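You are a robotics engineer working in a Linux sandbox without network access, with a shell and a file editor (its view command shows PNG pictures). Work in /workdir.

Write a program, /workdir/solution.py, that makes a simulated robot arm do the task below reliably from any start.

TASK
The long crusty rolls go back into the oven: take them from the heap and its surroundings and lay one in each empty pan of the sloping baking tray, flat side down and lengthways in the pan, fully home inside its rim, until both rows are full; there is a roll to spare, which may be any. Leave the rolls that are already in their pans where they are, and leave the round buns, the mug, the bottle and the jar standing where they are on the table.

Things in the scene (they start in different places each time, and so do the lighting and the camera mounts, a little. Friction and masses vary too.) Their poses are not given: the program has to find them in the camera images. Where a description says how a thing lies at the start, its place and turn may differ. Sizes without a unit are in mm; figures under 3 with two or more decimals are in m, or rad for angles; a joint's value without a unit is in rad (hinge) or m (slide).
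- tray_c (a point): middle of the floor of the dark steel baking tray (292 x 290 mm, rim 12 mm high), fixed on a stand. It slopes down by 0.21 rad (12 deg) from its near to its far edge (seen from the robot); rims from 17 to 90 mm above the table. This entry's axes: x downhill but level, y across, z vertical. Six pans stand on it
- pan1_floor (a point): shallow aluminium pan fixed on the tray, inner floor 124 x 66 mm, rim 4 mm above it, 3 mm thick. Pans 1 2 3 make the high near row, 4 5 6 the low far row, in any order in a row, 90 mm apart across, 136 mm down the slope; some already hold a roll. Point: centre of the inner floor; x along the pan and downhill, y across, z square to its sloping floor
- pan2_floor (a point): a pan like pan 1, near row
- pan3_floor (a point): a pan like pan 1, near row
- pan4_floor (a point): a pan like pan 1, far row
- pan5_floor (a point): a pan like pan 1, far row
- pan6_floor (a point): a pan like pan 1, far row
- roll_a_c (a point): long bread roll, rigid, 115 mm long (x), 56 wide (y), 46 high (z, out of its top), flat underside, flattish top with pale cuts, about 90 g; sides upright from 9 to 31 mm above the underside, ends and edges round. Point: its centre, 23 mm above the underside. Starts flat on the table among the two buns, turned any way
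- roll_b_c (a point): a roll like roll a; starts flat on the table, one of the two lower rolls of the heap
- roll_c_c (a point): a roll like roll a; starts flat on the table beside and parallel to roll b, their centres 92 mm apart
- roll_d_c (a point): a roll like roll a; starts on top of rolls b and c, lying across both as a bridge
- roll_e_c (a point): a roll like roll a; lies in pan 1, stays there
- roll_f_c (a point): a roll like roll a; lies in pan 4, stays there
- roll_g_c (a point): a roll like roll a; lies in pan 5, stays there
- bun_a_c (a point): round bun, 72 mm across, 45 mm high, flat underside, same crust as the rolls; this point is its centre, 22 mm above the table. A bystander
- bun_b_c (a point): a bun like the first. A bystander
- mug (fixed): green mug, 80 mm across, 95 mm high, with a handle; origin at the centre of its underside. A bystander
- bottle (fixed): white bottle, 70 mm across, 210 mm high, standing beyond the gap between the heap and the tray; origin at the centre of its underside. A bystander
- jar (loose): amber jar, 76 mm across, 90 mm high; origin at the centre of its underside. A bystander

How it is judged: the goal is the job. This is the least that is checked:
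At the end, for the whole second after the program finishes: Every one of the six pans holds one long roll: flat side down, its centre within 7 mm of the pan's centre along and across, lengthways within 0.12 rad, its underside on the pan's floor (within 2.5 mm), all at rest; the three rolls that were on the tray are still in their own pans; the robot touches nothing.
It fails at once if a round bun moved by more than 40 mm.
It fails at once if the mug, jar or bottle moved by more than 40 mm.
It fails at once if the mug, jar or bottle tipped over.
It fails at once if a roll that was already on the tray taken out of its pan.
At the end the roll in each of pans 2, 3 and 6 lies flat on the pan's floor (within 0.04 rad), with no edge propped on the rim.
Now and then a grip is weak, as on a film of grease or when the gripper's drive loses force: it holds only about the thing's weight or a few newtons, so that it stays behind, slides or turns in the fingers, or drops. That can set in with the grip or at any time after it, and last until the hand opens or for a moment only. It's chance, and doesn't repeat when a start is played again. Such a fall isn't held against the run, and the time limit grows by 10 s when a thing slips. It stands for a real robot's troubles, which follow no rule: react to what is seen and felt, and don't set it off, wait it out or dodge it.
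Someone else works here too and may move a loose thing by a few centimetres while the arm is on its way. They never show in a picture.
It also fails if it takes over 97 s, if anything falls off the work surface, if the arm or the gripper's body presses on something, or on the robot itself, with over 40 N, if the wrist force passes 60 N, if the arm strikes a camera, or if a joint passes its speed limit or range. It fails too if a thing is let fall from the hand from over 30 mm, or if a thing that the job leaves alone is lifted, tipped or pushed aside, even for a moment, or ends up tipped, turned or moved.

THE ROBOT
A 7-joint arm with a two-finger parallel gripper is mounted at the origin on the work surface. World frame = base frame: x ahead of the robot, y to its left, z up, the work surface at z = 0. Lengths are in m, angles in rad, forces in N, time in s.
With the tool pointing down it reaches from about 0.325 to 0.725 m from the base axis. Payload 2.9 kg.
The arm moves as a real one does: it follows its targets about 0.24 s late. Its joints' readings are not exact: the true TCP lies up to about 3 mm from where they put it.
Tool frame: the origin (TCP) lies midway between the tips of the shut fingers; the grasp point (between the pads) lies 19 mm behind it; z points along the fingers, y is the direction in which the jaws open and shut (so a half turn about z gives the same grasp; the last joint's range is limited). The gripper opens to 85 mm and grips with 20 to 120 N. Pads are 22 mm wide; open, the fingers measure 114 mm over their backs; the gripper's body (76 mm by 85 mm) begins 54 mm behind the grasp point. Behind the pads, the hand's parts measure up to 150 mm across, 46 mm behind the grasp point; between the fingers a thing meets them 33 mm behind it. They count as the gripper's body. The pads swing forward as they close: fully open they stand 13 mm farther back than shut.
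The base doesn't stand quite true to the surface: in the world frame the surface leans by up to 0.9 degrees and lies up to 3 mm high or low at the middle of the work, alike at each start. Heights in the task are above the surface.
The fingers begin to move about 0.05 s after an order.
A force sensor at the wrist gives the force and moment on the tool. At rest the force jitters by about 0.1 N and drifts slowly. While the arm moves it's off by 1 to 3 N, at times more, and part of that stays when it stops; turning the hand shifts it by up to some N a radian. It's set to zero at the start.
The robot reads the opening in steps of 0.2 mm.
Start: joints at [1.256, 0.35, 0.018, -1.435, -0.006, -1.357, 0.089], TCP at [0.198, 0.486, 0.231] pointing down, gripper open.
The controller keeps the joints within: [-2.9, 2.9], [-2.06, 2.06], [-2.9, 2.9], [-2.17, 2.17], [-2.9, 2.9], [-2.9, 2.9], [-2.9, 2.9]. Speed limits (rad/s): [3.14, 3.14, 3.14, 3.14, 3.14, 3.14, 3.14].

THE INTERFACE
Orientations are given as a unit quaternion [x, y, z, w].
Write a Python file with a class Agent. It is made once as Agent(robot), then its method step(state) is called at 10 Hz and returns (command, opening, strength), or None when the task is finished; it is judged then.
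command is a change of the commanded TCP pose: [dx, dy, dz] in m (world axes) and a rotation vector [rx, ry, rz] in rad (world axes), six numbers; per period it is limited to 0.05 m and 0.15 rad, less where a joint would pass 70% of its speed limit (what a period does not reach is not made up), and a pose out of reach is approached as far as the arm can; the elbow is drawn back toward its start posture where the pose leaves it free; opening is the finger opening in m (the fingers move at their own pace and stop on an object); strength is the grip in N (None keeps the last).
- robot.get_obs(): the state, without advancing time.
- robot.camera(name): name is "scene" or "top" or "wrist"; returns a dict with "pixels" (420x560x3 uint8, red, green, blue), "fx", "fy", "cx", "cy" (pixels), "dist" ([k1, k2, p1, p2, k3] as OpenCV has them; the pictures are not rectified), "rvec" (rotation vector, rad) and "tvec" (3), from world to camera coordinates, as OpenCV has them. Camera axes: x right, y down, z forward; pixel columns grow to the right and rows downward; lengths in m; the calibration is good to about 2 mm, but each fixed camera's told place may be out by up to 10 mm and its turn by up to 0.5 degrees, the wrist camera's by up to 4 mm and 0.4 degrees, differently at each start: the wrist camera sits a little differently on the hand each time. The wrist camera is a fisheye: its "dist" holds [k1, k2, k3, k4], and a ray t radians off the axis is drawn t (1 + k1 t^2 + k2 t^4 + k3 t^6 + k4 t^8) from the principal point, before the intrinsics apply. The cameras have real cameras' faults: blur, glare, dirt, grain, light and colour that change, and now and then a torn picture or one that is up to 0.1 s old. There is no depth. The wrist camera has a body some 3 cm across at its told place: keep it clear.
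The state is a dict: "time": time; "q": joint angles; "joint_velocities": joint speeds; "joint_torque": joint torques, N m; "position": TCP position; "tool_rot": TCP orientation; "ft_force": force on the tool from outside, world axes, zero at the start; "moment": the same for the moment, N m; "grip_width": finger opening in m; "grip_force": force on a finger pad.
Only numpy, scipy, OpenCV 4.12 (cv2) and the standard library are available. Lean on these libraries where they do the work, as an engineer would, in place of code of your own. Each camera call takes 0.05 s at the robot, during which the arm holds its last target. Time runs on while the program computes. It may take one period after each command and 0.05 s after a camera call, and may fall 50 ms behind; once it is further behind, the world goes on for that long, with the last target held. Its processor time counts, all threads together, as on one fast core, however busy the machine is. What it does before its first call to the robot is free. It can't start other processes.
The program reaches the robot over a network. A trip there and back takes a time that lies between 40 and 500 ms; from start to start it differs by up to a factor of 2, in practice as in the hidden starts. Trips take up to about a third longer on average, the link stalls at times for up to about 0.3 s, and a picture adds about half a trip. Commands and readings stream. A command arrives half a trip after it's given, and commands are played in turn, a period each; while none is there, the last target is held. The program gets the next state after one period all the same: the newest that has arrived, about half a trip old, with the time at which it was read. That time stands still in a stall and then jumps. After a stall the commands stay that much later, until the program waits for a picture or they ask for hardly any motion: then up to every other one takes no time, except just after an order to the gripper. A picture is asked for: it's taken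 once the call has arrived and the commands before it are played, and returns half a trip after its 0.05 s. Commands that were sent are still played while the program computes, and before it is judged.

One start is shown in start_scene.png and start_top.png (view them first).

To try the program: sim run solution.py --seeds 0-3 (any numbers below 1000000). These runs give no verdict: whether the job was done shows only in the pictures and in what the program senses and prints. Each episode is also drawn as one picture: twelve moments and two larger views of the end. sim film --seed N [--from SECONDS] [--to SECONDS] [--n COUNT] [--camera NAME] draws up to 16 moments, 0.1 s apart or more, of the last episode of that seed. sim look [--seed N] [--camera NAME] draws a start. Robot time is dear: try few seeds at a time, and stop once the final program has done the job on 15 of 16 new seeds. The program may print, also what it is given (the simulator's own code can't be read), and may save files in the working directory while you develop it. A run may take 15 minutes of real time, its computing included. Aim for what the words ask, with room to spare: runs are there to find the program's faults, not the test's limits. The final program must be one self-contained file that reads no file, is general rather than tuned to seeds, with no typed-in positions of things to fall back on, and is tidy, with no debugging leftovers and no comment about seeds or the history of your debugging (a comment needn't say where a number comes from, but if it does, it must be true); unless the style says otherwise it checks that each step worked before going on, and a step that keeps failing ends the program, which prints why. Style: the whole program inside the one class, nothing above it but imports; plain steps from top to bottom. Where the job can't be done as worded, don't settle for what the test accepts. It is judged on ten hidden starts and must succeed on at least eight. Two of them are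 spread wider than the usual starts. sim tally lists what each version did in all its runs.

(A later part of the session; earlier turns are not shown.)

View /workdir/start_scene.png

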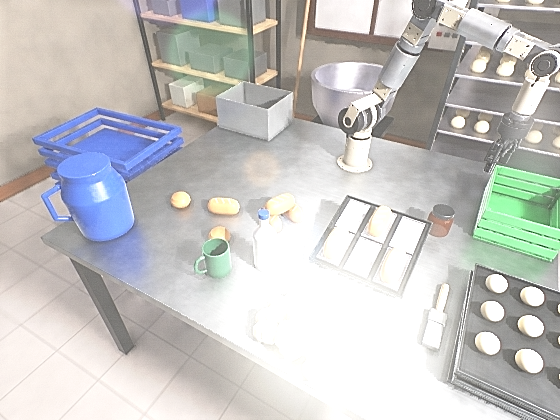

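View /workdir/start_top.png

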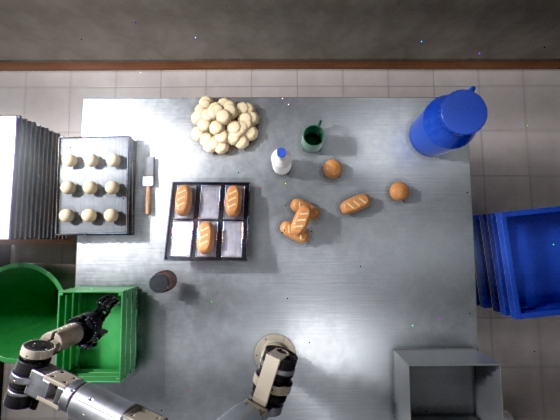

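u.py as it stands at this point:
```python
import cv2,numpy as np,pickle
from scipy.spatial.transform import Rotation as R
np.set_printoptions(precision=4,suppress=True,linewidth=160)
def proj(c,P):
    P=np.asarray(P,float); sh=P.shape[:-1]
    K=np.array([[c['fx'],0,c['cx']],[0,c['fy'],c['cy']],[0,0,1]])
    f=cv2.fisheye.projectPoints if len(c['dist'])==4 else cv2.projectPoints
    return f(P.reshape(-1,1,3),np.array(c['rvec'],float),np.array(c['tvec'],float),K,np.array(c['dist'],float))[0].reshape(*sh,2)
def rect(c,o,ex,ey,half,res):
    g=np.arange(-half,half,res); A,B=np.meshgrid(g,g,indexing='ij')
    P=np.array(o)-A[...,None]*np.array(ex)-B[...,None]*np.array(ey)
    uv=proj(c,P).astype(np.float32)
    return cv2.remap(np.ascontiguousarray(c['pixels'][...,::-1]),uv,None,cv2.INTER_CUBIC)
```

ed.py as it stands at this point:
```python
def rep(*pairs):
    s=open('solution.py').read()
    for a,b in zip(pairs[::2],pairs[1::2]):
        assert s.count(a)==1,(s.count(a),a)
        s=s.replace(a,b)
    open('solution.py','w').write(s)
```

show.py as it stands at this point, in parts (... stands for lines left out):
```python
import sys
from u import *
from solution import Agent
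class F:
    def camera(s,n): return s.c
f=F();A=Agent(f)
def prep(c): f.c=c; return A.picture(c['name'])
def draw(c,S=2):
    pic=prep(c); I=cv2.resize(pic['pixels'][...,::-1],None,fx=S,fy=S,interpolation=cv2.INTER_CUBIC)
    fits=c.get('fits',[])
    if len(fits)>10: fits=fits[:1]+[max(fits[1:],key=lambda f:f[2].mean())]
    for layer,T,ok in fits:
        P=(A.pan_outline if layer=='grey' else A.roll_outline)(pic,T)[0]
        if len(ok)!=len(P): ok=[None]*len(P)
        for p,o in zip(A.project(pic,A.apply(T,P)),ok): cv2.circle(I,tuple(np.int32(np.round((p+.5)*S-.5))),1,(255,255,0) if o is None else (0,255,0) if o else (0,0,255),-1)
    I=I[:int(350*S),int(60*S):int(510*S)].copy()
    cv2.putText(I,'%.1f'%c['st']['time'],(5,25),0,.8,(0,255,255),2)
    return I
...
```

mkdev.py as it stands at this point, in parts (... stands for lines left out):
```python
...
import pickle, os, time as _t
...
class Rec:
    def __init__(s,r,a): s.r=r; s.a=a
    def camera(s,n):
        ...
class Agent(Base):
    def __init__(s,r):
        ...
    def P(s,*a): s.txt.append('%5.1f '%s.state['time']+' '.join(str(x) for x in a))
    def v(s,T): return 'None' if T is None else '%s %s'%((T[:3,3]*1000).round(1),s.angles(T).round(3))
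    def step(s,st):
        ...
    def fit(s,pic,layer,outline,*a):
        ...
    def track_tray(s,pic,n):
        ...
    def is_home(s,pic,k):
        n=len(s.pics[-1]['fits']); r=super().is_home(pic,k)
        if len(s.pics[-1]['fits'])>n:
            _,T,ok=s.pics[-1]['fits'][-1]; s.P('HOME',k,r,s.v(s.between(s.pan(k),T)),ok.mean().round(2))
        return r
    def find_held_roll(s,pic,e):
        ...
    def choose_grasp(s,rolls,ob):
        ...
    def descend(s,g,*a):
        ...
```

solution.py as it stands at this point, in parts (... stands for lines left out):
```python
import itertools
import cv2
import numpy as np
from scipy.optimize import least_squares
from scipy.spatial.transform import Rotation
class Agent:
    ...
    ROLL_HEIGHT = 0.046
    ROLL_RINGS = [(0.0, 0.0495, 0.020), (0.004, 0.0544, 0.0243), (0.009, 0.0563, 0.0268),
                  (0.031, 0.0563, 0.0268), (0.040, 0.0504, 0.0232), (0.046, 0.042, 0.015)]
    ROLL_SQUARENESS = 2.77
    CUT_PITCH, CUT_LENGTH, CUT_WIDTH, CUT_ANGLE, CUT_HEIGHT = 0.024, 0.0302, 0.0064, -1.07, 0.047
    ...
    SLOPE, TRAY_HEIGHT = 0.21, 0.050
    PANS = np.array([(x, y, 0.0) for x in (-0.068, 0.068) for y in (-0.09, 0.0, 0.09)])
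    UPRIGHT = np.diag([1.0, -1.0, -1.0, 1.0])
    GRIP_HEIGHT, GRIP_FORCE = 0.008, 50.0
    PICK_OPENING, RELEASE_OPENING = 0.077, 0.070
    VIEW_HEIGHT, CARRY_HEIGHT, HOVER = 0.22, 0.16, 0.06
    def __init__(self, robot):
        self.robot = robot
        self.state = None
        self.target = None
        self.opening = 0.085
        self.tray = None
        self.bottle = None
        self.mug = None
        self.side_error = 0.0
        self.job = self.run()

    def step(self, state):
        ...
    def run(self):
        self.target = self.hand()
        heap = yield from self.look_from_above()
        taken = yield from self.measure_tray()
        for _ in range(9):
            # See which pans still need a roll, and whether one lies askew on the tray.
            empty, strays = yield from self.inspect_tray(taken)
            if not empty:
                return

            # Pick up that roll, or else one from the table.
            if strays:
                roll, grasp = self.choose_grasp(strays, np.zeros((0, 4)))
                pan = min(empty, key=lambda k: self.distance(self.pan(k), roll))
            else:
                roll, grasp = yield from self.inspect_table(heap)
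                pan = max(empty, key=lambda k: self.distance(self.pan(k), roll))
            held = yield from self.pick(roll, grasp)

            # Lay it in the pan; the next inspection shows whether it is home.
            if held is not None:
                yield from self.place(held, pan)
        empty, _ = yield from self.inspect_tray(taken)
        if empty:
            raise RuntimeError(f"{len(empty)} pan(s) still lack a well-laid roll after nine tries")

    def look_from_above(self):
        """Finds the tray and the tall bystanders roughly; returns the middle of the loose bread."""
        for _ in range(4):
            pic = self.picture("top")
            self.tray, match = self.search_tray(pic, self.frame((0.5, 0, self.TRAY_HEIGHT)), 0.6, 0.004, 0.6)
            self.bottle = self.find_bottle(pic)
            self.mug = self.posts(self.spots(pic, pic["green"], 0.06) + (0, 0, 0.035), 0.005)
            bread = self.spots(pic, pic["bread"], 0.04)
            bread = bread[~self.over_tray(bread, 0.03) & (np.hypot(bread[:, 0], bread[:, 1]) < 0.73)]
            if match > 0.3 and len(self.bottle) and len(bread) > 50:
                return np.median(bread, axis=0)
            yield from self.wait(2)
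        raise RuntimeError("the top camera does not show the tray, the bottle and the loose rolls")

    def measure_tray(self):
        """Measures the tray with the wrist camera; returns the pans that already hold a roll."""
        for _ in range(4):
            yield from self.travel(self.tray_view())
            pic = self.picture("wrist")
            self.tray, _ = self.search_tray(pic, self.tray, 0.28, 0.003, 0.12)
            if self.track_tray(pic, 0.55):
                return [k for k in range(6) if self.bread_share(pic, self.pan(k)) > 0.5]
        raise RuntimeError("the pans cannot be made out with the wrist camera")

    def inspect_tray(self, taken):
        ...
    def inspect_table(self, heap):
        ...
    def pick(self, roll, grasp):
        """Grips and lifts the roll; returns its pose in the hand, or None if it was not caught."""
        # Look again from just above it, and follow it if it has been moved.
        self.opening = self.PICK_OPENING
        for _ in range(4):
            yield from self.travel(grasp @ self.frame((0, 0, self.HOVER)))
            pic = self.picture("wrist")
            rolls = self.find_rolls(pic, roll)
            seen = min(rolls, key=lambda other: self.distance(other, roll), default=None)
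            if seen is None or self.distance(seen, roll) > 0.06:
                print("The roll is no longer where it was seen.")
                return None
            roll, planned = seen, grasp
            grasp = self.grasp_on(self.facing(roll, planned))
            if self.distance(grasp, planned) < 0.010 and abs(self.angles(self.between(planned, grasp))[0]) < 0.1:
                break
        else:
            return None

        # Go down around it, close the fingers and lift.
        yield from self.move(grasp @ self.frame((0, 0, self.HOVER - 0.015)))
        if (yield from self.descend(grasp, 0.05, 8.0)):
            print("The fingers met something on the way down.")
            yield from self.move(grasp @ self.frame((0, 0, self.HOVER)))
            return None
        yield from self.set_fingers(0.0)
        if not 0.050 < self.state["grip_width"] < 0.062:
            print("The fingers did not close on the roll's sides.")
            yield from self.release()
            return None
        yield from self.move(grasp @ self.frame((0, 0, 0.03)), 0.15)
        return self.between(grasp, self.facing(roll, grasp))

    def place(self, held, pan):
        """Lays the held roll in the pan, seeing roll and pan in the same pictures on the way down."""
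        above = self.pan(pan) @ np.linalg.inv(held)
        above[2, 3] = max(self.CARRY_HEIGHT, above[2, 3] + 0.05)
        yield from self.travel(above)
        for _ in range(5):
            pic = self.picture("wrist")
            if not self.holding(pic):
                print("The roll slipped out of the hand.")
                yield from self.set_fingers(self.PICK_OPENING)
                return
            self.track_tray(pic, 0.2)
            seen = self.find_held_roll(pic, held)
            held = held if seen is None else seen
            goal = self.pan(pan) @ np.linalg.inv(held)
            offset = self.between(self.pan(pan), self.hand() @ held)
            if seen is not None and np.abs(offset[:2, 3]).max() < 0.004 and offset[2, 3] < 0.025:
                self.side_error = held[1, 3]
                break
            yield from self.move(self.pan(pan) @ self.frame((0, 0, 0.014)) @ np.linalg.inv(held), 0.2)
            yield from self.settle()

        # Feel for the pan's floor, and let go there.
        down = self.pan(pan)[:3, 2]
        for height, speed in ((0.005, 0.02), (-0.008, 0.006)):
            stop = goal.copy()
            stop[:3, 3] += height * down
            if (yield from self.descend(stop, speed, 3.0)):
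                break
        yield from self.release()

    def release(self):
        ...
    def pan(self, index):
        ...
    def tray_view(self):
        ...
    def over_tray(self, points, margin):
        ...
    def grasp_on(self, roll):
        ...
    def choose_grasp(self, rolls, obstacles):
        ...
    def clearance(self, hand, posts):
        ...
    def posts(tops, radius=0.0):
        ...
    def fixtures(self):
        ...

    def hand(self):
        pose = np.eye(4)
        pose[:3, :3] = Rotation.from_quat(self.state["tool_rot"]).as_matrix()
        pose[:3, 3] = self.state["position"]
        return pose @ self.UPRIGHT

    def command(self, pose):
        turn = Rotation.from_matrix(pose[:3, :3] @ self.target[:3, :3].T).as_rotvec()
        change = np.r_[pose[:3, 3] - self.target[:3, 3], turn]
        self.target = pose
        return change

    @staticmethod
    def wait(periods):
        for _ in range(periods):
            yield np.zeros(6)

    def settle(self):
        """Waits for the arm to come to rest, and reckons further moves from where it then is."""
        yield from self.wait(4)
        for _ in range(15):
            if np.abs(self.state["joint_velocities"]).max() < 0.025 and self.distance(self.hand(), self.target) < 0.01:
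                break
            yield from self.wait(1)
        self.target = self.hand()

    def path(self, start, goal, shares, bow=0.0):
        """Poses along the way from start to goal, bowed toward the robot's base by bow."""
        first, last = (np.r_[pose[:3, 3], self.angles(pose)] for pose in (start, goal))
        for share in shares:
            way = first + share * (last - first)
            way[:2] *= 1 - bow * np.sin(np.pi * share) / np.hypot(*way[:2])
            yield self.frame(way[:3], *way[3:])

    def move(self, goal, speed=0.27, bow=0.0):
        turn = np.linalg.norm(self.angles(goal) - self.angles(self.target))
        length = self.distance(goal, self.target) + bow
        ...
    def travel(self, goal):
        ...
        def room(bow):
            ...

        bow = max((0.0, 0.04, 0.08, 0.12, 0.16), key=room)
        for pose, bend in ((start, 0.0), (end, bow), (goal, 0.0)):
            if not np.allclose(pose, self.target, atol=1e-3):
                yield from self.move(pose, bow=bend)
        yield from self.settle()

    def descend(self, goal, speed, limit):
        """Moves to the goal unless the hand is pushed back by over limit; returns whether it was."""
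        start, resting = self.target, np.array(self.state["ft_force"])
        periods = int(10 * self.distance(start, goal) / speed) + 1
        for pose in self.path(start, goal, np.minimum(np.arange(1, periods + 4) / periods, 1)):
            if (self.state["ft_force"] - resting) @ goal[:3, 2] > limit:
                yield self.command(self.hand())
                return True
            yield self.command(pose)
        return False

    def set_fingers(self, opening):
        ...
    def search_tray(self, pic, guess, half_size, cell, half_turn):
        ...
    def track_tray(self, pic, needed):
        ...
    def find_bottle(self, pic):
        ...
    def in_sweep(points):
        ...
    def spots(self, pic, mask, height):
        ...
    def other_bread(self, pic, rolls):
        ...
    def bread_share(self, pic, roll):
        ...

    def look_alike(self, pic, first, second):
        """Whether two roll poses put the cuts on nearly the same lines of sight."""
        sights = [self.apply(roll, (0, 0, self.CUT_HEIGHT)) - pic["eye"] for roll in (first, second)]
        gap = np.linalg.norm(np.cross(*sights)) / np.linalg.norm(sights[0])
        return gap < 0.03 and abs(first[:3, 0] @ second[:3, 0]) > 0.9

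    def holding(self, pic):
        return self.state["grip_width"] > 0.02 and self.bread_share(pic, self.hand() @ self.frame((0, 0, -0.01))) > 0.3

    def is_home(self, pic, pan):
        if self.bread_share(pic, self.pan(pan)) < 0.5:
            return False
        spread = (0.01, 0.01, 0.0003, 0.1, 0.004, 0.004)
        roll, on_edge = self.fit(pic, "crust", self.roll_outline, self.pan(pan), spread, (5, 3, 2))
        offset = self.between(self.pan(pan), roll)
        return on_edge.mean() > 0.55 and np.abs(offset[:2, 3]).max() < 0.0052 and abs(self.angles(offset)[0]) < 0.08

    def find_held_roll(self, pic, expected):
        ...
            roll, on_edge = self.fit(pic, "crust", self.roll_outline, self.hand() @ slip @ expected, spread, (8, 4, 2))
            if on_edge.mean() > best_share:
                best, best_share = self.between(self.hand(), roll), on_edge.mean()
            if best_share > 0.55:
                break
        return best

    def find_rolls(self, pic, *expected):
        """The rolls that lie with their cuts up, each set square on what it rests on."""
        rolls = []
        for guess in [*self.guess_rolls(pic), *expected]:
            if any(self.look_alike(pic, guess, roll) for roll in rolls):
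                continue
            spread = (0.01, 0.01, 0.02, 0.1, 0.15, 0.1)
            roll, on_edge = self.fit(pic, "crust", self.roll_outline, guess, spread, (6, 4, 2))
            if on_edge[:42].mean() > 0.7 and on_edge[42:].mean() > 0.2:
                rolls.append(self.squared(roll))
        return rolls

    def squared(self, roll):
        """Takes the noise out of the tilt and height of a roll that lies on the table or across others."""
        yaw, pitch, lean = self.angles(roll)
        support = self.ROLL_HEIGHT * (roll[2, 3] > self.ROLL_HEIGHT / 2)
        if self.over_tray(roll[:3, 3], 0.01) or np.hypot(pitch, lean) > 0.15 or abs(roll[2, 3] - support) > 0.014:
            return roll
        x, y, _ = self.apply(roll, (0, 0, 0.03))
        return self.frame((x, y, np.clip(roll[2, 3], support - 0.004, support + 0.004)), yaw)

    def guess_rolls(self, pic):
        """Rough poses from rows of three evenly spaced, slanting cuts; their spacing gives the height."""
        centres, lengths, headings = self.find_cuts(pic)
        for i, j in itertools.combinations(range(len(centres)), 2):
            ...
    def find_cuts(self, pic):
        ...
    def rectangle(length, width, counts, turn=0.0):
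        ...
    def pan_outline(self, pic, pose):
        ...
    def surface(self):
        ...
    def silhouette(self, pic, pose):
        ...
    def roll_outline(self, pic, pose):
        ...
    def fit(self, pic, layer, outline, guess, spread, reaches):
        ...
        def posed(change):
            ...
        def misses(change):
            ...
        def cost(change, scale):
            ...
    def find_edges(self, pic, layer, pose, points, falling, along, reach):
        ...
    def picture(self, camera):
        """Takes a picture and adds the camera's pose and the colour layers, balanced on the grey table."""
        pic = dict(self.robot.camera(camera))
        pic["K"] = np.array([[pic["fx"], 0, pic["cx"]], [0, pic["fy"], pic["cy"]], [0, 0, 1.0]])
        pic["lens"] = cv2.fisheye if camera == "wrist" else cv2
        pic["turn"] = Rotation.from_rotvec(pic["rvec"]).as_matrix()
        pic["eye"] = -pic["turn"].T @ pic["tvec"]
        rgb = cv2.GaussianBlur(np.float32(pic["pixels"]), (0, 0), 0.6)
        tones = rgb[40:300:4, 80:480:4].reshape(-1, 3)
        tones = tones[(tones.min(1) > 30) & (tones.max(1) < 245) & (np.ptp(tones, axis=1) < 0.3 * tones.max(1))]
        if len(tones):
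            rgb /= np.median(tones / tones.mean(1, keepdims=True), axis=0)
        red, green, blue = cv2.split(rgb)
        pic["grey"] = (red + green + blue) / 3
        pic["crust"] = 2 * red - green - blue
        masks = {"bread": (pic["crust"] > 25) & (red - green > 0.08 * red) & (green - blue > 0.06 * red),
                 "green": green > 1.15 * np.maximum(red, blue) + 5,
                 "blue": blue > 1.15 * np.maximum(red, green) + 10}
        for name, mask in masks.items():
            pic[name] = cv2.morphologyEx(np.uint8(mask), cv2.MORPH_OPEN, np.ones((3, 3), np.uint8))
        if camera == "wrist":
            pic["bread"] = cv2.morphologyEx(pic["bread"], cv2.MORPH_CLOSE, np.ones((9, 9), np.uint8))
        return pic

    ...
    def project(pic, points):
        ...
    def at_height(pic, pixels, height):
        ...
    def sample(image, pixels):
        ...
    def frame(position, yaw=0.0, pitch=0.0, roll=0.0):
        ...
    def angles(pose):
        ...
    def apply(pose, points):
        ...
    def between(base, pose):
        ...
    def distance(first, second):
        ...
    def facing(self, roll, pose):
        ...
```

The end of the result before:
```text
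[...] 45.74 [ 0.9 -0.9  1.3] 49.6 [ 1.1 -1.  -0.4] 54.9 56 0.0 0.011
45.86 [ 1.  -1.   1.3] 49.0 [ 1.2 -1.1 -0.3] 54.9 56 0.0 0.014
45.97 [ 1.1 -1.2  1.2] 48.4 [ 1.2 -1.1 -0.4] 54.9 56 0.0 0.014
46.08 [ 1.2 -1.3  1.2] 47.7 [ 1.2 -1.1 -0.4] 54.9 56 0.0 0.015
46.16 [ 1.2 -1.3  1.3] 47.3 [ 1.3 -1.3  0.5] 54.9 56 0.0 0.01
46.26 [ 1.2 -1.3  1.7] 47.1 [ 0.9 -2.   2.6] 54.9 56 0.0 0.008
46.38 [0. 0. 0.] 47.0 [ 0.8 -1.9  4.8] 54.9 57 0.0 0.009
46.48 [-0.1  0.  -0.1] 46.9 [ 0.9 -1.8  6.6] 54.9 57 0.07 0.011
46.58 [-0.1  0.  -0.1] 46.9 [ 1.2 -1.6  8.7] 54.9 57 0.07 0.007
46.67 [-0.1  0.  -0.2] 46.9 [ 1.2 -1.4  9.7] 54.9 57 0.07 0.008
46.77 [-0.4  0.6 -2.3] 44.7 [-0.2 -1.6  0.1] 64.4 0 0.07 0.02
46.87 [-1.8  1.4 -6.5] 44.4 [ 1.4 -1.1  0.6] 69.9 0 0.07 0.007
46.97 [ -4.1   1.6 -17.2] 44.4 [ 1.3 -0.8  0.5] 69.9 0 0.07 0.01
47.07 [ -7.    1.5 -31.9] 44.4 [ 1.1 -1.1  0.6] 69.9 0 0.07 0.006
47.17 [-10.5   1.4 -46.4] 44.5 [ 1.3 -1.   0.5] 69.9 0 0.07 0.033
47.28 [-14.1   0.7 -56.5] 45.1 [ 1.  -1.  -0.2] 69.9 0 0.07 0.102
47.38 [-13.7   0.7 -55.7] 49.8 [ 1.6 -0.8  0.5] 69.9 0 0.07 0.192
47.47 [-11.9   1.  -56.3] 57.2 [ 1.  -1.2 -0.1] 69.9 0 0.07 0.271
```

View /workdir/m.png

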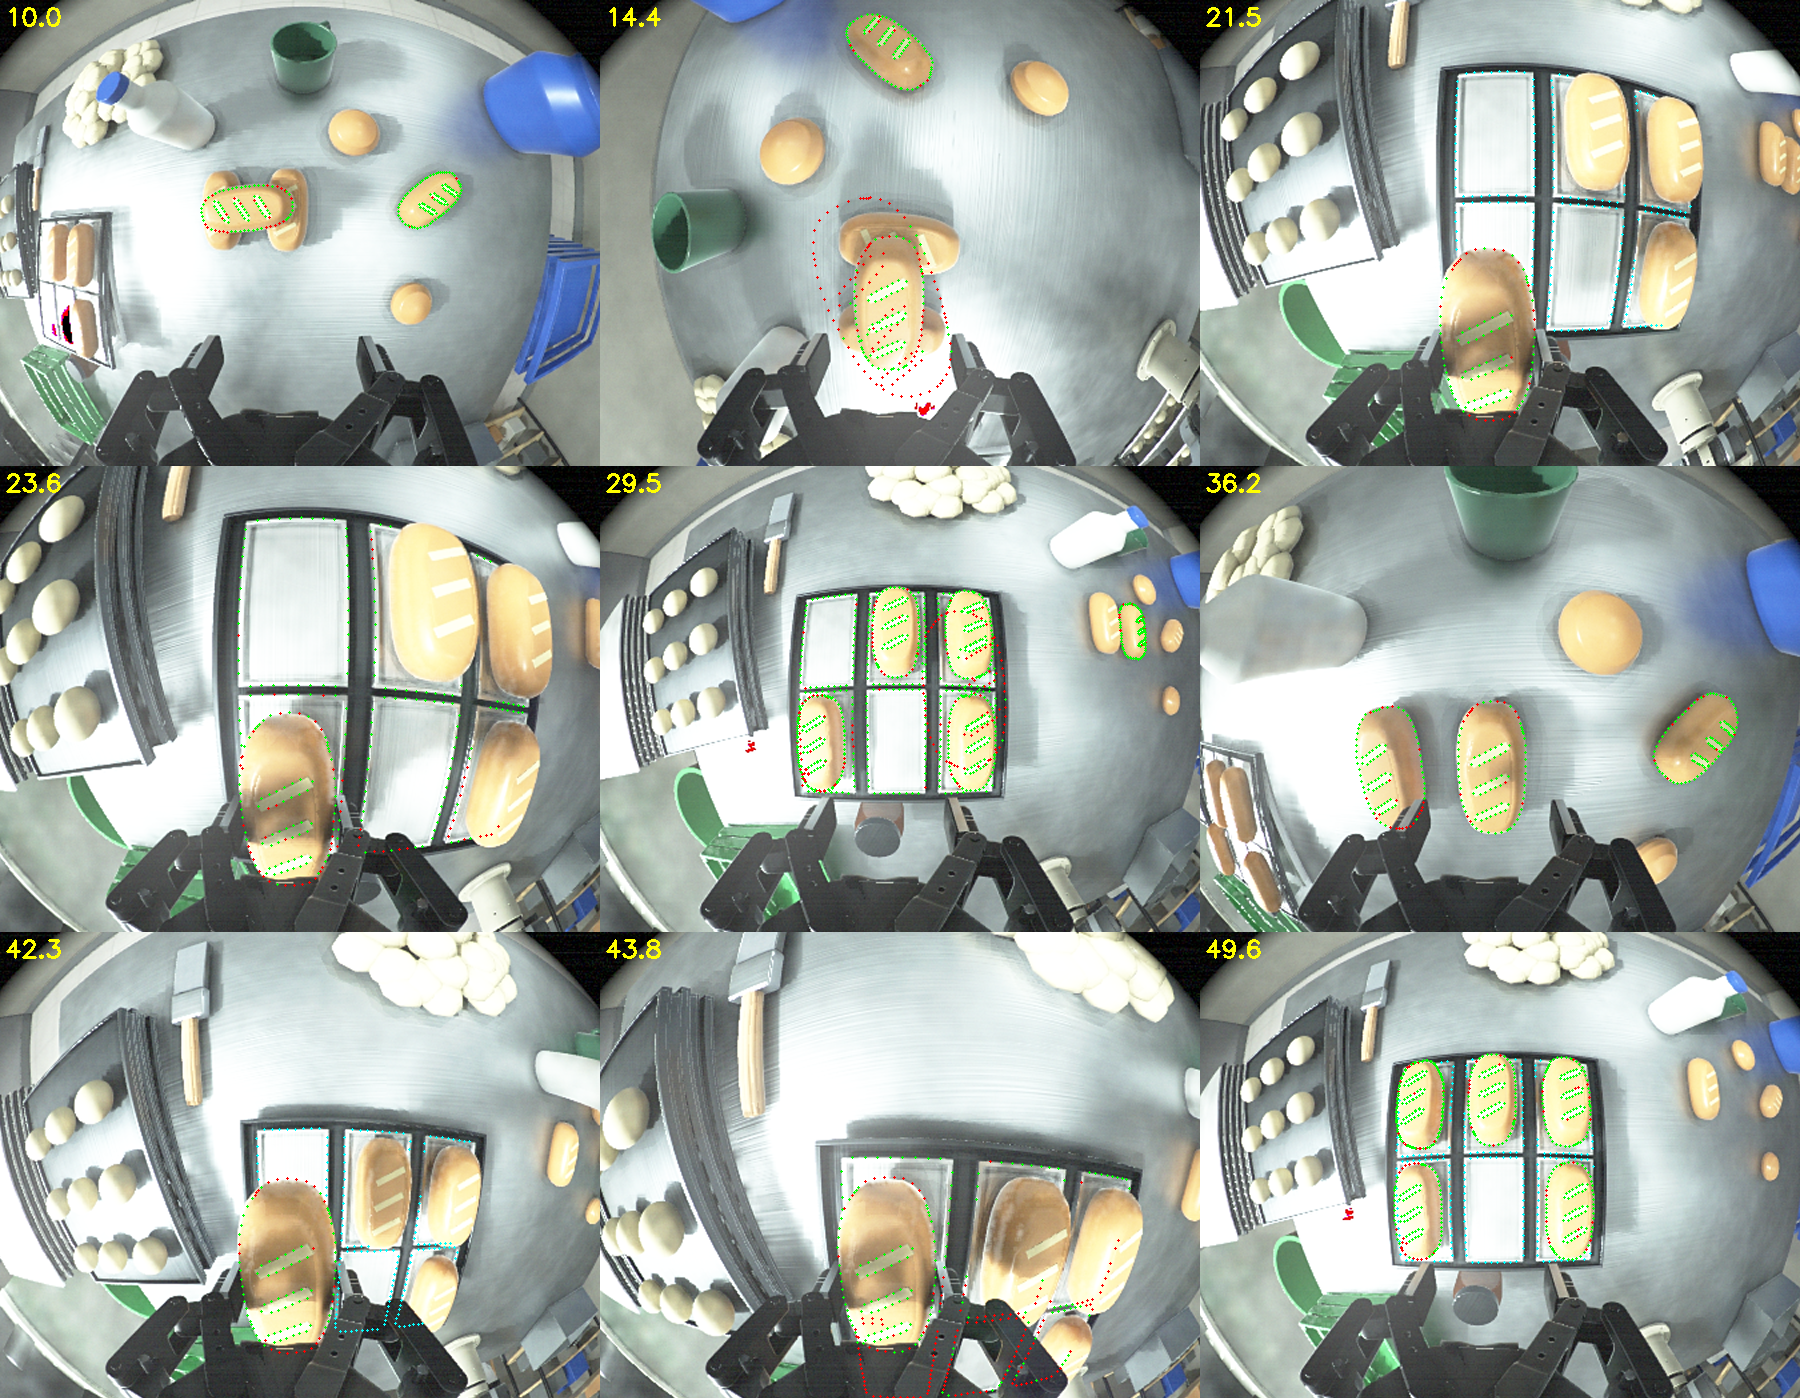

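```bash
cd /workdir; python3 show.py 0 28 29 30 31; python3 -c "
from u import *
l,p,t=pickle.load(open('data/run000.pkl','rb'))
import collections
print([(round(s['time'],1),round(s['grip_width']*1000,1),round(s['grip_force'])) for s,T,o in l if o==0 and s['grip_force']<50 and s['grip_width']<.076])
"; sim tally
```

View /workdir/m.png

```text
[(38.3, 70.1, 0), (53.5, 71.2, 0), (54.7, 55.8, 12), (54.8, 55.8, 9), (65.9, 72.4, 0), (66.0, 55.8, 15), (78.5, 71.2, 0), (78.6, 55.8, 12), (91.6, 73.5, 0), (91.7, 65.5, 0)]
version 1, probe.py: 1 runs, on seeds 0; peak wrist force 1 N, highest fall 0 mm, largest shift of a thing to be left alone 0 mm
version 2, survey.py: 3 runs, on seeds 1-2,5; peak wrist force 2 N, highest fall 0 mm, largest shift of a thing to be left alone 0 mm
version 3, dev.py: 1 runs, on seeds 0; peak wrist force 13 N, highest fall 0 mm, largest shift of a thing to be left alone 0 mm
The program as it stands hasn't run.
```

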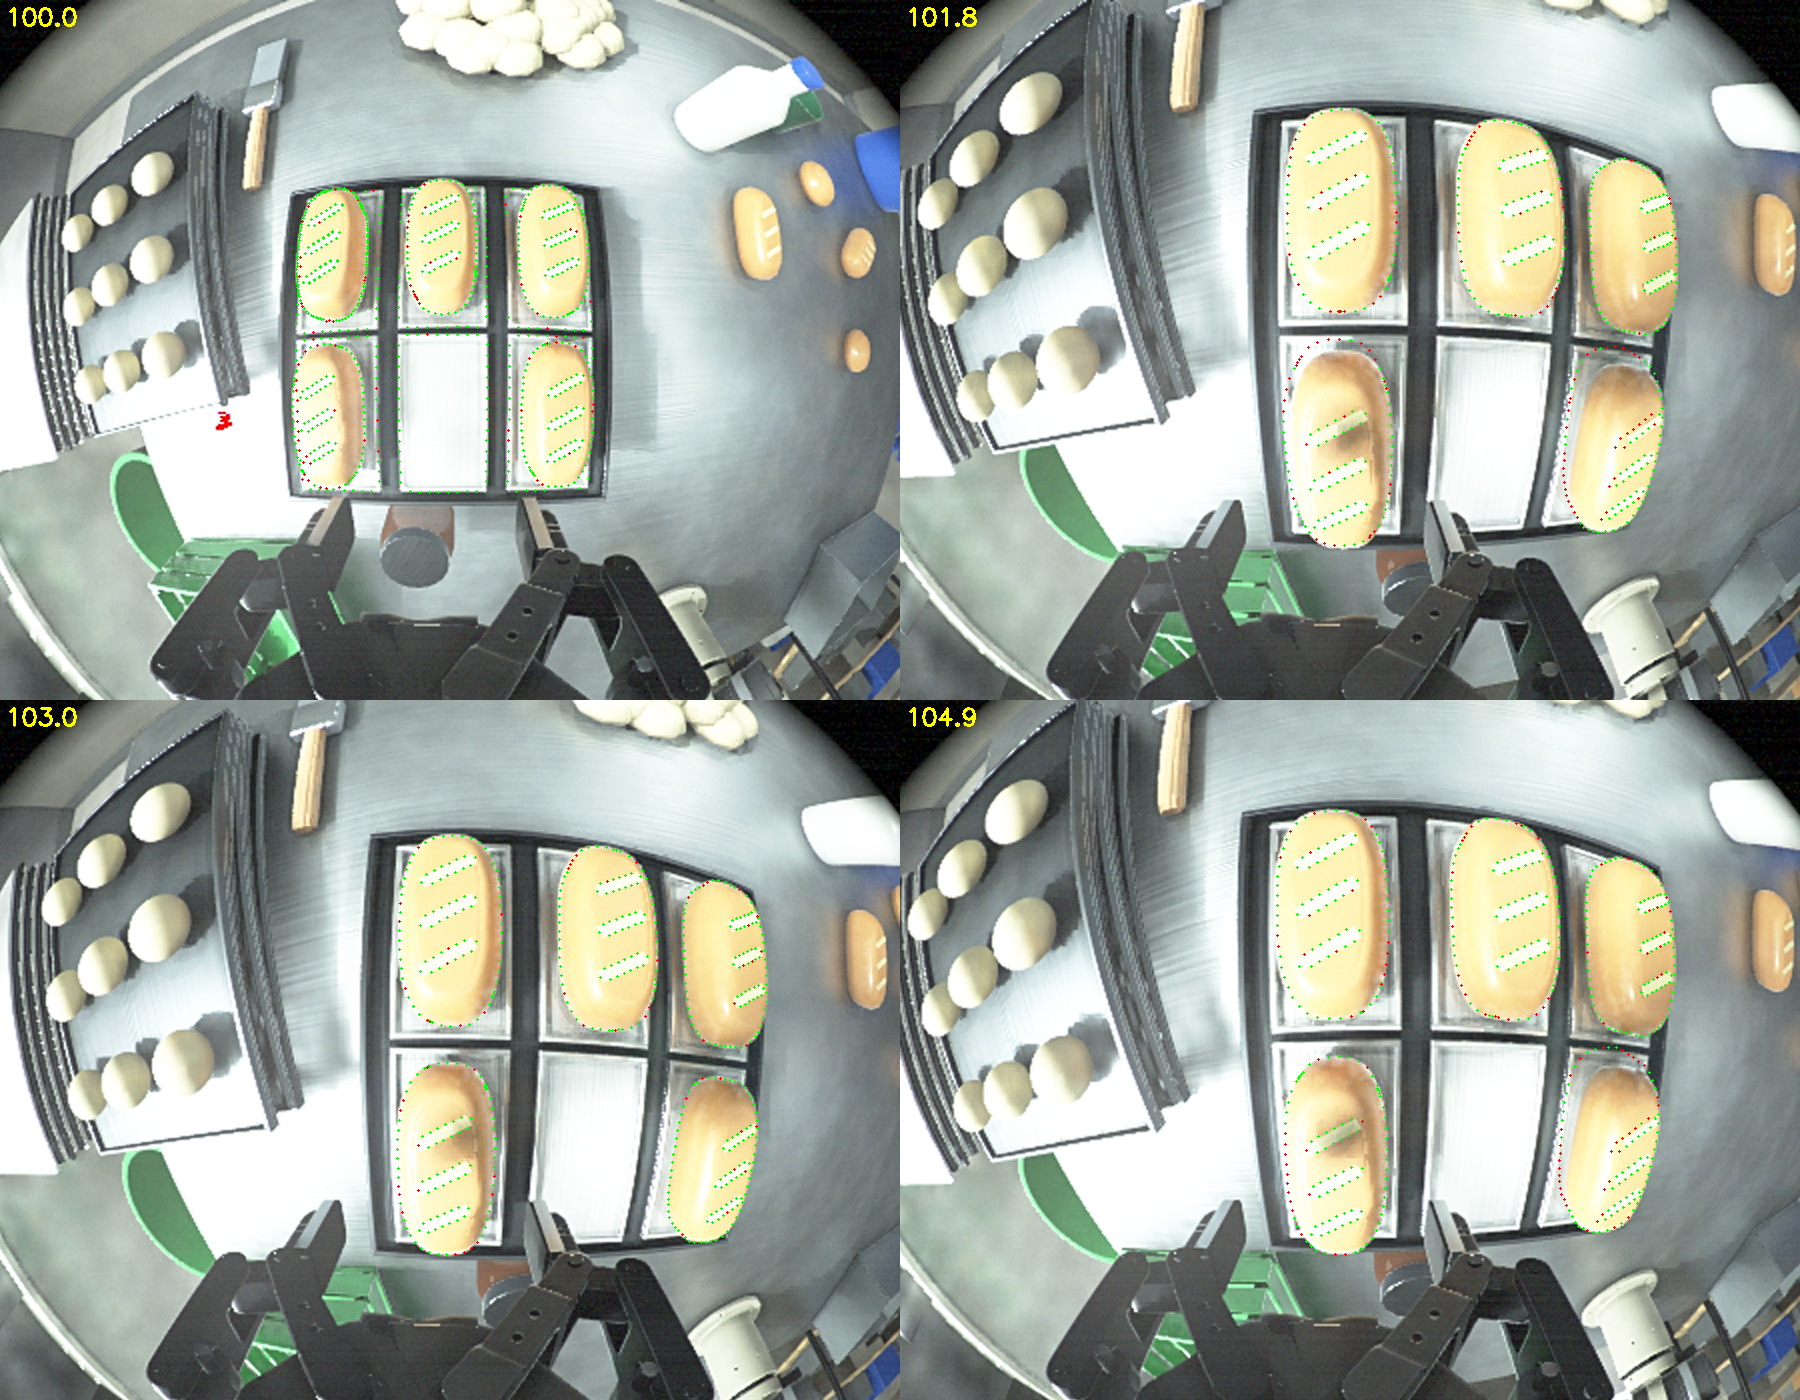

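```bash
cd /workdir; python3 - <<'E'
from ed import rep
s=open('solution.py').read()
def sect(a,b): return s[s.index(a):s.index(b)]
rep(sect('        for _ in range(9):\n','    def look_from_above'),'''        empty, strays = yield from self.inspect_tray(taken)
        for _ in range(9):
            # Pick up a roll that lies askew on the tray, or else one from the table.
            if strays:
                roll, grasp = self.choose_grasp(strays, np.zeros((0, 4)))
                pan = min(empty, key=lambda k: self.distance(self.pan(k), roll))
            else:
                roll, grasp = yield from self.inspect_table(heap)
                pan = max(empty, key=lambda k: self.distance(self.pan(k), roll))
            held = yield from self.pick(roll, grasp)

            # Lay it in the pan.
            if held is not None:
                yield from self.place(held, pan)

            # If the hand got as far as the tray, see which pans still lack a well-laid roll.
            if self.over_tray(self.target[:3, 3], 0.1):
                empty, strays = yield from self.inspect_tray(taken)
            if not empty:
                return
        raise RuntimeError(f"{len(empty)} pan(s) still lack a well-laid roll after nine tries")

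''',
sect('    def settle','    def path'),'''    def settle(self):
        """Waits until the hand is at its target; if it comes to rest elsewhere, reckons on from there."""
        yield from self.wait(3)
        anchor, since = self.hand(), self.state["time"]
        for _ in range(20):
            if self.distance(self.hand(), self.target) < 0.002:
                return
            if self.distance(self.hand(), anchor) > 0.0003:
                anchor, since = self.hand(), self.state["time"]
            elif self.state["time"] > since + 0.45:
                break
            yield from self.wait(1)
        self.target = self.hand()

''',
'''        yield from self.travel(above)
        for _ in range(5):
            pic = self.picture("wrist")
            if not self.holding(pic):
                print("The roll slipped out of the hand.")
                yield from self.set_fingers(self.PICK_OPENING)
                return
''','''        yield from itertools.takewhile(lambda _: self.holding(), self.travel(above))
        for _ in range(5):
            pic = self.picture("wrist")
            if not self.holding():
                print("The roll slipped out of the hand.")
                yield from self.settle()
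                return
''',
sect('    def holding','    def is_home'),'',
'''    def command(self, pose):''','''    def holding(self):
        return self.state["grip_width"] > 0.015

    def command(self, pose):''',
sect('    def find_rolls','    def squared'),'''    def find_rolls(self, pic, *expected):
        """The rolls that lie with their cuts up, each set square on what it rests on."""
        spread = (0.01, 0.01, 0.02, 0.1, 0.15, 0.1)
        fits = []
        for guess in [*self.guess_rolls(pic), *expected]:
            sight = self.apply(guess, (0, 0, self.CUT_HEIGHT)) - pic["eye"]
            for farther in (0.0, 0.08, -0.06):
                start = self.frame(farther * sight) @ guess
                roll, on_edge = self.fit(pic, "crust", self.roll_outline, start, spread, (6, 4, 2))
                if on_edge[:42].mean() > 0.7 and on_edge[42:].mean() > 0.2:
                    fits.append((on_edge.mean(), roll))
                if on_edge.mean() > 0.85:
                    break
        rolls = []
        for _, roll in sorted(fits, key=lambda fit: -fit[0]):
            if not any(self.look_alike(pic, roll, other) for other in rolls):
                rolls.append(roll)
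        return [self.squared(roll) for roll in rolls]

''',
'''(red - green > 0.08 * red) & (green - blue > 0.06 * red),''','''(green - blue > 0.06 * red) & ((red - green > 0.08 * red) | clipped),''',
'''        masks = {''','''        clipped = pic["pixels"][..., 0] > 230
        masks = {''',
'''        pic["K"] =''','''        self.state = self.robot.get_obs()
        pic["K"] =''',
'''        if self.bread_share(pic, self.pan(pan)) < 0.5:
            return False
''','',
'''        self.opening = self.PICK_OPENING
        for _ in range(4):''','''        for _ in range(4):''',
'''            # Pick up a roll that lies askew on the tray, or else one from the table.
''','''            # Pick up a roll that lies askew on the tray, or else one from the table.
            self.opening = self.PICK_OPENING
''',
'''            if self.over_tray(self.target[:3, 3], 0.1):
''','''            self.opening = self.PICK_OPENING
            if self.over_tray(self.target[:3, 3], 0.1):
''',
'''            self.opening = self.PICK_OPENING
            if strays:''','''            if strays:''',
'self.opening = 0.085','self.opening = self.PICK_OPENING',
)
# takewhile must not swallow a command that is already counted in the target
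rep('''        yield from itertools.takewhile(lambda _: self.holding(), self.travel(above))
''','''        for command in self.travel(above):
            yield command
            if not self.holding():
                break
''')
E
python3 - <<'E'
s=open('mkdev.py').read()
s=s.replace("    def camera(s,n):","    def get_obs(s): o=s.r.get_obs(); s.a.pics[-1]['st']=o; return o\n    def camera(s,n):")
s=s.replace("if len(s.pics[-1]['fits'])>n:","if s.pics[-1]['fits'][-1][2].mean()>.3:")
s=s.replace("    def descend(","    def find_rolls(s,pic,*e):\n        r=super().find_rolls(pic,*e)\n        if e and r: s.P('hover',s.v(s.between(e[0],s.facing(min(r,key=lambda o:s.distance(o,e[0])),e[0]))))\n        return r\n    def descend(")
open('mkdev.py','w').write(s)
s=open('show.py').read()
s=s.replace("class F:","class F:\n    def get_obs(s): return s.c.get('st')")
s=s.replace("if len(fits)>10: fits=fits[:1]+[max(fits[1:],key=lambda f:f[2].mean())]","fits=[f for f in fits if f[2].mean()>.3]")
open('show.py','w').write(s)
E
cat > t5.py <<'E'
from show import *
import time
l,p,txt=pickle.load(open('data/run000.pkl','rb'))
for i in (3,4,7,9,12,28,29,30,31):
    c=p[i];A.tray=c['tray'];t=time.time();pic=prep(c)
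    print(i,[A.bread_share(pic,A.pan(k)).round(2).item() for k in range(6)],[bool(A.is_home(pic,k)) for k in range(6)],[r[:3,3] for r in A.find_rolls(pic)],round(time.time()-t,2))
E
python3 t5.py; python3 mkdev.py; sim run dev.py --seeds 1-2
```

```text
3 [0.79, 0.0, 0.0, 1.0, 1.0, 0.0] [False, False, False, False, True, False] [array([ 0.5999, -0.3732, -0.004 ]), array([ 0.5782, -0.1142,  0.042 ])] 0.43
4 [0.0, 0.0, 0.0, 0.0, 0.0, 0.0] [False, False, False, False, False, False] [array([ 0.6015, -0.3695, -0.0029])] 0.36
7 [1.0, 0.0, 0.94, 1.0, 1.0, 0.0] [True, False, True, True, True, False] [array([0.5279, 0.2145, 0.0391]), array([0.3968, 0.2263, 0.0639]), array([ 0.5713, -0.1618, -0.004 ]), array([0.4192, 0.4064, 0.0703]), array([0.538 , 0.3019, 0.0417])] 0.6
9 [1.0, 0.42, 1.0, 1.0, 1.0, 0.0] [False, False, False, False, False, False] [array([ 0.5997, -0.3723, -0.0015]), array([ 0.5737, -0.1634, -0.0013]), array([ 0.5753, -0.0698, -0.0029])] 0.34
12 [1.0, 0.0, 0.91, 1.0, 1.0, 1.0] [True, False, True, True, True, True] [array([0.5282, 0.2147, 0.0392]), array([0.5487, 0.3912, 0.0402]), array([0.3965, 0.2264, 0.0643]), array([0.5378, 0.3022, 0.0432]), array([0.4193, 0.4065, 0.0681])] 0.27
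28 [1.0, 0.0, 0.94, 1.0, 1.0, 1.0] [True, False, True, True, True, True] [array([0.5486, 0.3909, 0.0402]), array([0.5281, 0.2132, 0.0382]), array([0.4181, 0.4065, 0.07  ]), array([0.5396, 0.3008, 0.0367]), array([0.3964, 0.2259, 0.0633])] 0.57
29 [1.0, 0.0, 1.0, 1.0, 1.0, 1.0] [True, False, True, True, True, True] [array([0.5285, 0.2116, 0.0379]), array([0.3967, 0.2265, 0.0668]), array([0.5476, 0.388 , 0.0396]), array([0.5388, 0.2992, 0.0388]), array([0.4182, 0.4061, 0.0683])] 0.65
30 [1.0, 0.0, 1.0, 1.0, 1.0, 1.0] [True, False, True, True, True, True] [array([0.3969, 0.2266, 0.0667]), array([0.5476, 0.389 , 0.0405]), array([0.5388, 0.2992, 0.0381]), array([0.5282, 0.2115, 0.0377]), array([0.4177, 0.4054, 0.0678])] 0.48
31 [1.0, 0.0, 1.0, 1.0, 1.0, 1.0] [True, False, True, True, True, True] [array([0.397 , 0.2266, 0.067 ]), array([0.5482, 0.3882, 0.0383]), array([0.5391, 0.2988, 0.0382]), array([0.5284, 0.2113, 0.0378]), array([0.418 , 0.4062, 0.0685])] 0.83
seed 1: ran (58.78 s, 1.32 s of it while the program computed)
  peaks (forces smoothed over 0.04 s; joint_speed as a share of its limit): {'wrist_N': 16.14, 'joint_speed': 0.59}
  printed:
    Done: every pan holds a roll.
    data/run001.pkl
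     57.2 HOME 1 True [-1.   0.4  0. ] [ 0.004 -0.001  0.   ] 0.91
     57.2 HOME 2 True [-1.   0.1 -0. ] [ 0.015 -0.     0.   ] 0.94
     57.2 HOME 5 True [-1.  -0.4 -0. ] [ 0.009 -0.     0.001] 0.92
seed 2: ran (57.44 s, 1.26 s of it while the program computed)
  peaks (forces smoothed over 0.04 s; joint_speed as a share of its limit): {'wrist_N': 21.21, 'joint_speed': 0.39}; upsets: ['roll_a was moved 19 mm at 11.1 s']
  printed:
    Done: every pan holds a roll.
    data/run001.pkl
     55.9 HOME 0 True [-1.8  0.6  0. ] [ 0.005 -0.     0.   ] 0.9
     55.9 HOME 1 True [-2.  -0.2  0.1] [-0.001 -0.     0.   ] 0.9
     55.9 HOME 3 True [-1.2  0.3 -0. ] [ 0.02 -0.    0.  ] 0.94
seed 1 drawn, picture: /workdir/pics/film_7_1.png
seed 2 drawn, picture: /workdir/pics/film_7_2.png
2 run
```

View /workdir/pics/film_7_2.png

```bash
cd /workdir; python3 show.py 1; cat > t6.py <<'E'
from show import *
l,p,txt=pickle.load(open('data/run000.pkl','rb'))
c=p[4];A.tray=c['tray'];pic=prep(c)
print(*A.find_cuts(pic),sep='\n'); print([g[:3,3] for g in A.guess_rolls(pic)])
filled = cv2.morphologyEx(pic["crust"], cv2.MORPH_CLOSE, np.ones((13, 13), np.uint8))
bright = pic["grey"] > cv2.blur(pic["grey"], (13, 13))
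I=[pic['pixels'][...,::-1],cv2.cvtColor(np.uint8(np.clip(pic['crust']*1.5,0,255)),8)]+[cv2.cvtColor(np.uint8((filled > 25) & (pic["crust"] < l * filled) & bright)*255,8) for l in(.7,.5)]
cv2.imwrite('m.png',cv2.resize(np.hstack([i[120:330,200:340] for i in I]),None,fx=3,fy=3))
for i in (2,7,12,16):
  c=p[i];A.tray=c['tray'];pic=prep(c);A.track_tray(pic,.4)
  for k in (0,3,4): print(k,A.between(A.pan(k),A.fit(pic,'crust',A.roll_outline,A.pan(k),(0.01, 0.01, 0.0003, 0.1, 0.004, 0.004),(5,3,2))[0])[:2,3]*1000)
E
python3 t6.py
```

View /workdir/m.png

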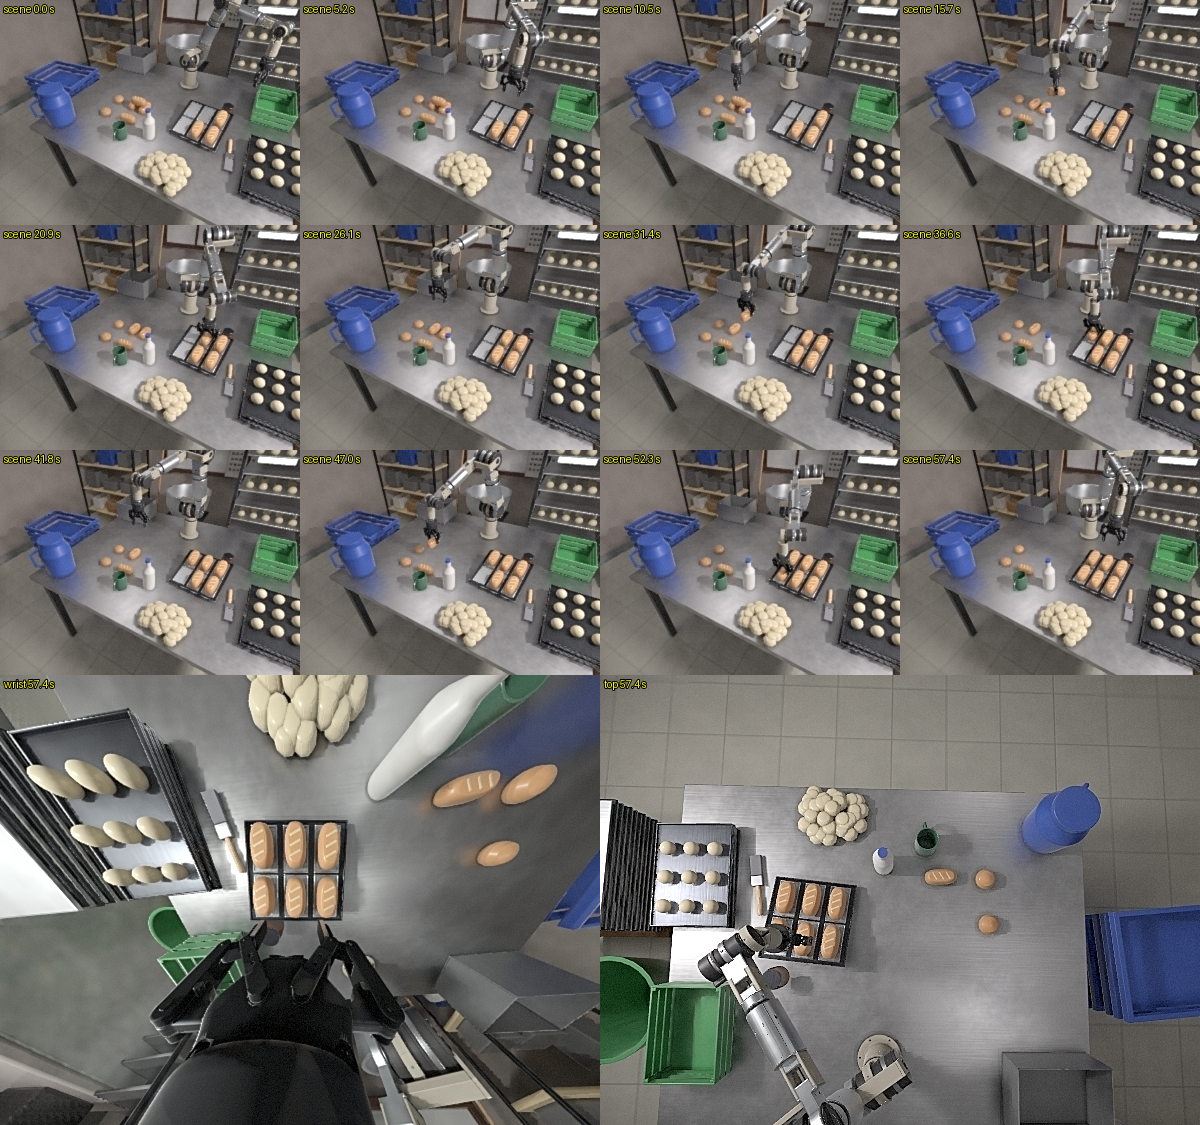

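```text
  4.1 tray True [457.8 264.4  51.7] [0.108 0.205 0.001] 0.99
  5.4 tray True [457.8 264.3  52. ] [0.108 0.203 0.004] 0.95
  7.9 choose of 2 [537.9 -59.6  50. ] [-0.205  0.     0.   ] far 0.064 near 0.027
  9.8 hover [ 1.1 -0.2  0. ] [-0.022  0.     0.   ]
 10.1 descend to [536.9 -59.2  50. ] [-0.226  0.     0.   ]
 11.4  -> False [-0.1 -0.   5.2]
 15.4 tray True [457.9 264.   51.9] [0.107 0.207 0.005] 0.96
 15.4 held [ 2.7  3.1 -5.8] [-0.006 -0.019  0.007] tries 1 0.76 w 0.0551 F 54.8
 16.8 tray True [458.1 263.6  51.9] [0.106 0.207 0.003] 0.88
 16.8 held [ 3.4  2.6 -5.5] [-0.009 -0.021  0.012] tries 1 0.76 w 0.0551 F 54.8
 16.8 descend to [381.7 343.3  77.2] [ 0.115  0.229 -0.007]
 17.6  -> False [0.1 0.  2.3]
 17.6 descend to [379.  343.1  64.5] [ 0.115  0.229 -0.007]
 18.8  -> True [-0.4 -0.2  9.5]
 22.0 tray True [457.9 264.4  51.7] [0.107 0.204 0.004] 0.98
 22.0 HOME 2 True [-1.3  0.2 -0. ] [ 0.015 -0.     0.001] 0.96
 24.4 choose of 3 [ 552.6 -339.6    4.7] [0.411 0.    0.   ] far 0.18 near 0.08
 27.3 hover [0.  1.8 2.3] [0.001 0.    0.   ]
 27.5 descend to [ 553.3 -341.3    7. ] [0.412 0.    0.   ]
 28.7  -> False [-0.1  0.   6.1]
 33.8 tray True [458.4 264.5  52. ] [0.109 0.206 0.003] 0.74
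 33.8 held [ 1.   2.9 -8.2] [-0.005 -0.025 -0.   ] tries 1 0.76 w 0.0549 F 55.9
 35.3 tray True [458.5 263.9  52.3] [0.11  0.208 0.003] 0.44
 35.3 held [ 1.3  2.6 -7.9] [-0.008 -0.023  0.006] tries 1 0.79 w 0.0549 F 55.9
 35.3 descend to [516.7 358.2  51.4] [ 0.118  0.231 -0.002]
 36.1  -> False [-0.2  0.2  1.8]
 36.1 descend to [514.  358.   38.7] [ 0.118  0.231 -0.002]
 37.2  -> True [ 0.  -0.6 10.2]
 40.6 tray True [457.7 264.3  51.7] [0.108 0.204 0.002] 0.96
 40.6 HOME 2 True [-1.1  0.3 -0. ] [ 0.016 -0.     0.   ] 0.92
 40.6 HOME 5 True [-0.9 -0.2 -0. ] [ 0.01  -0.001  0.001] 0.92
 43.1 choose of 2 [494.9 -54.5   5.4] [1.298 0.    0.   ] far 0.114 near 0.167
 45.7 hover [4.2 0.7 1.4] [0.001 0.    0.   ]
 46.0 descend to [494.4 -58.7   6.8] [1.299 0.    0.   ]
 47.2  -> False [ 0.  -0.1  8.4]
 51.4 tray True [458.3 264.   52.3] [0.108 0.204 0.003] 0.97
 51.4 held [ 0.8  2.5 -8.3] [-0.005 -0.019 -0.005] tries 1 0.8 w 0.0549 F 55.7
 52.9 tray True [458.6 263.7  52.3] [0.107 0.204 0.001] 0.79
 52.9 held [ 1.1  2.1 -8.1] [-0.005 -0.019 -0.002] tries 1 0.76 w 0.0549 F 55.7
 52.9 descend to [394.3 254.6  79.1] [0.112 0.223 0.004]
 53.7  -> False [ 0.3 -0.8  2. ]
 53.7 descend to [391.7 254.3  66.4] [0.112 0.223 0.004]
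 54.8  -> True [-0.5  0.2  9.8]
 57.2 tray True [457.8 264.4  52. ] [0.109 0.203 0.002] 0.97
 57.2 HOME 1 True [-1.   0.4  0. ] [ 0.004 -0.001  0.   ] 0.91
 57.2 HOME 2 True [-1.   0.1 -0. ] [ 0.015 -0.     0.   ] 0.94
 57.2 HOME 5 True [-1.  -0.4 -0. ] [ 0.009 -0.     0.001] 0.92
[(0, 0.2), (1, 4.1), (2, 5.4), (3, 7.9), (4, 9.8), (5, 15.4), (6, 16.8), (7, 22.0), (8, 24.4), (9, 27.3), (10, 33.8), (11, 35.3), (12, 40.6), (13, 43.1), (14, 45.7), (15, 51.4), (16, 52.9), (17, 57.2)]
[[ 0.6166 -0.3842]
 [ 0.601  -0.3666]
 [ 0.5858 -0.3487]
 [ 0.5513 -0.1569]
 [ 0.6097 -0.1431]
 [ 0.5829 -0.1203]
 [ 0.5819 -0.0893]
 [ 0.569  -0.0466]]
[0.0268 0.0291 0.0294 0.0315 0.0154 0.0388 0.0387 0.0155]
[ 1.1765  1.1983  1.1965  1.9499  1.2568 -2.6046 -2.5934  1.2293]
[array([ 0.6017, -0.3701, -0.0042]), array([ 0.576 , -0.1479,  0.1115])]
0 [1.1937 0.4362]
3 [-0.0371  1.4629]
4 [0.4256 0.6116]
0 [ 1.221  -0.0032]
3 [-0.0218  1.4201]
4 [0.5706 0.2372]
0 [1.0282 0.4323]
3 [0.0958 1.5297]
4 [0.817  0.3177]
0 [1.2135 0.0597]
3 [0.1504 1.2392]
4 [0.8607 0.0689]
```

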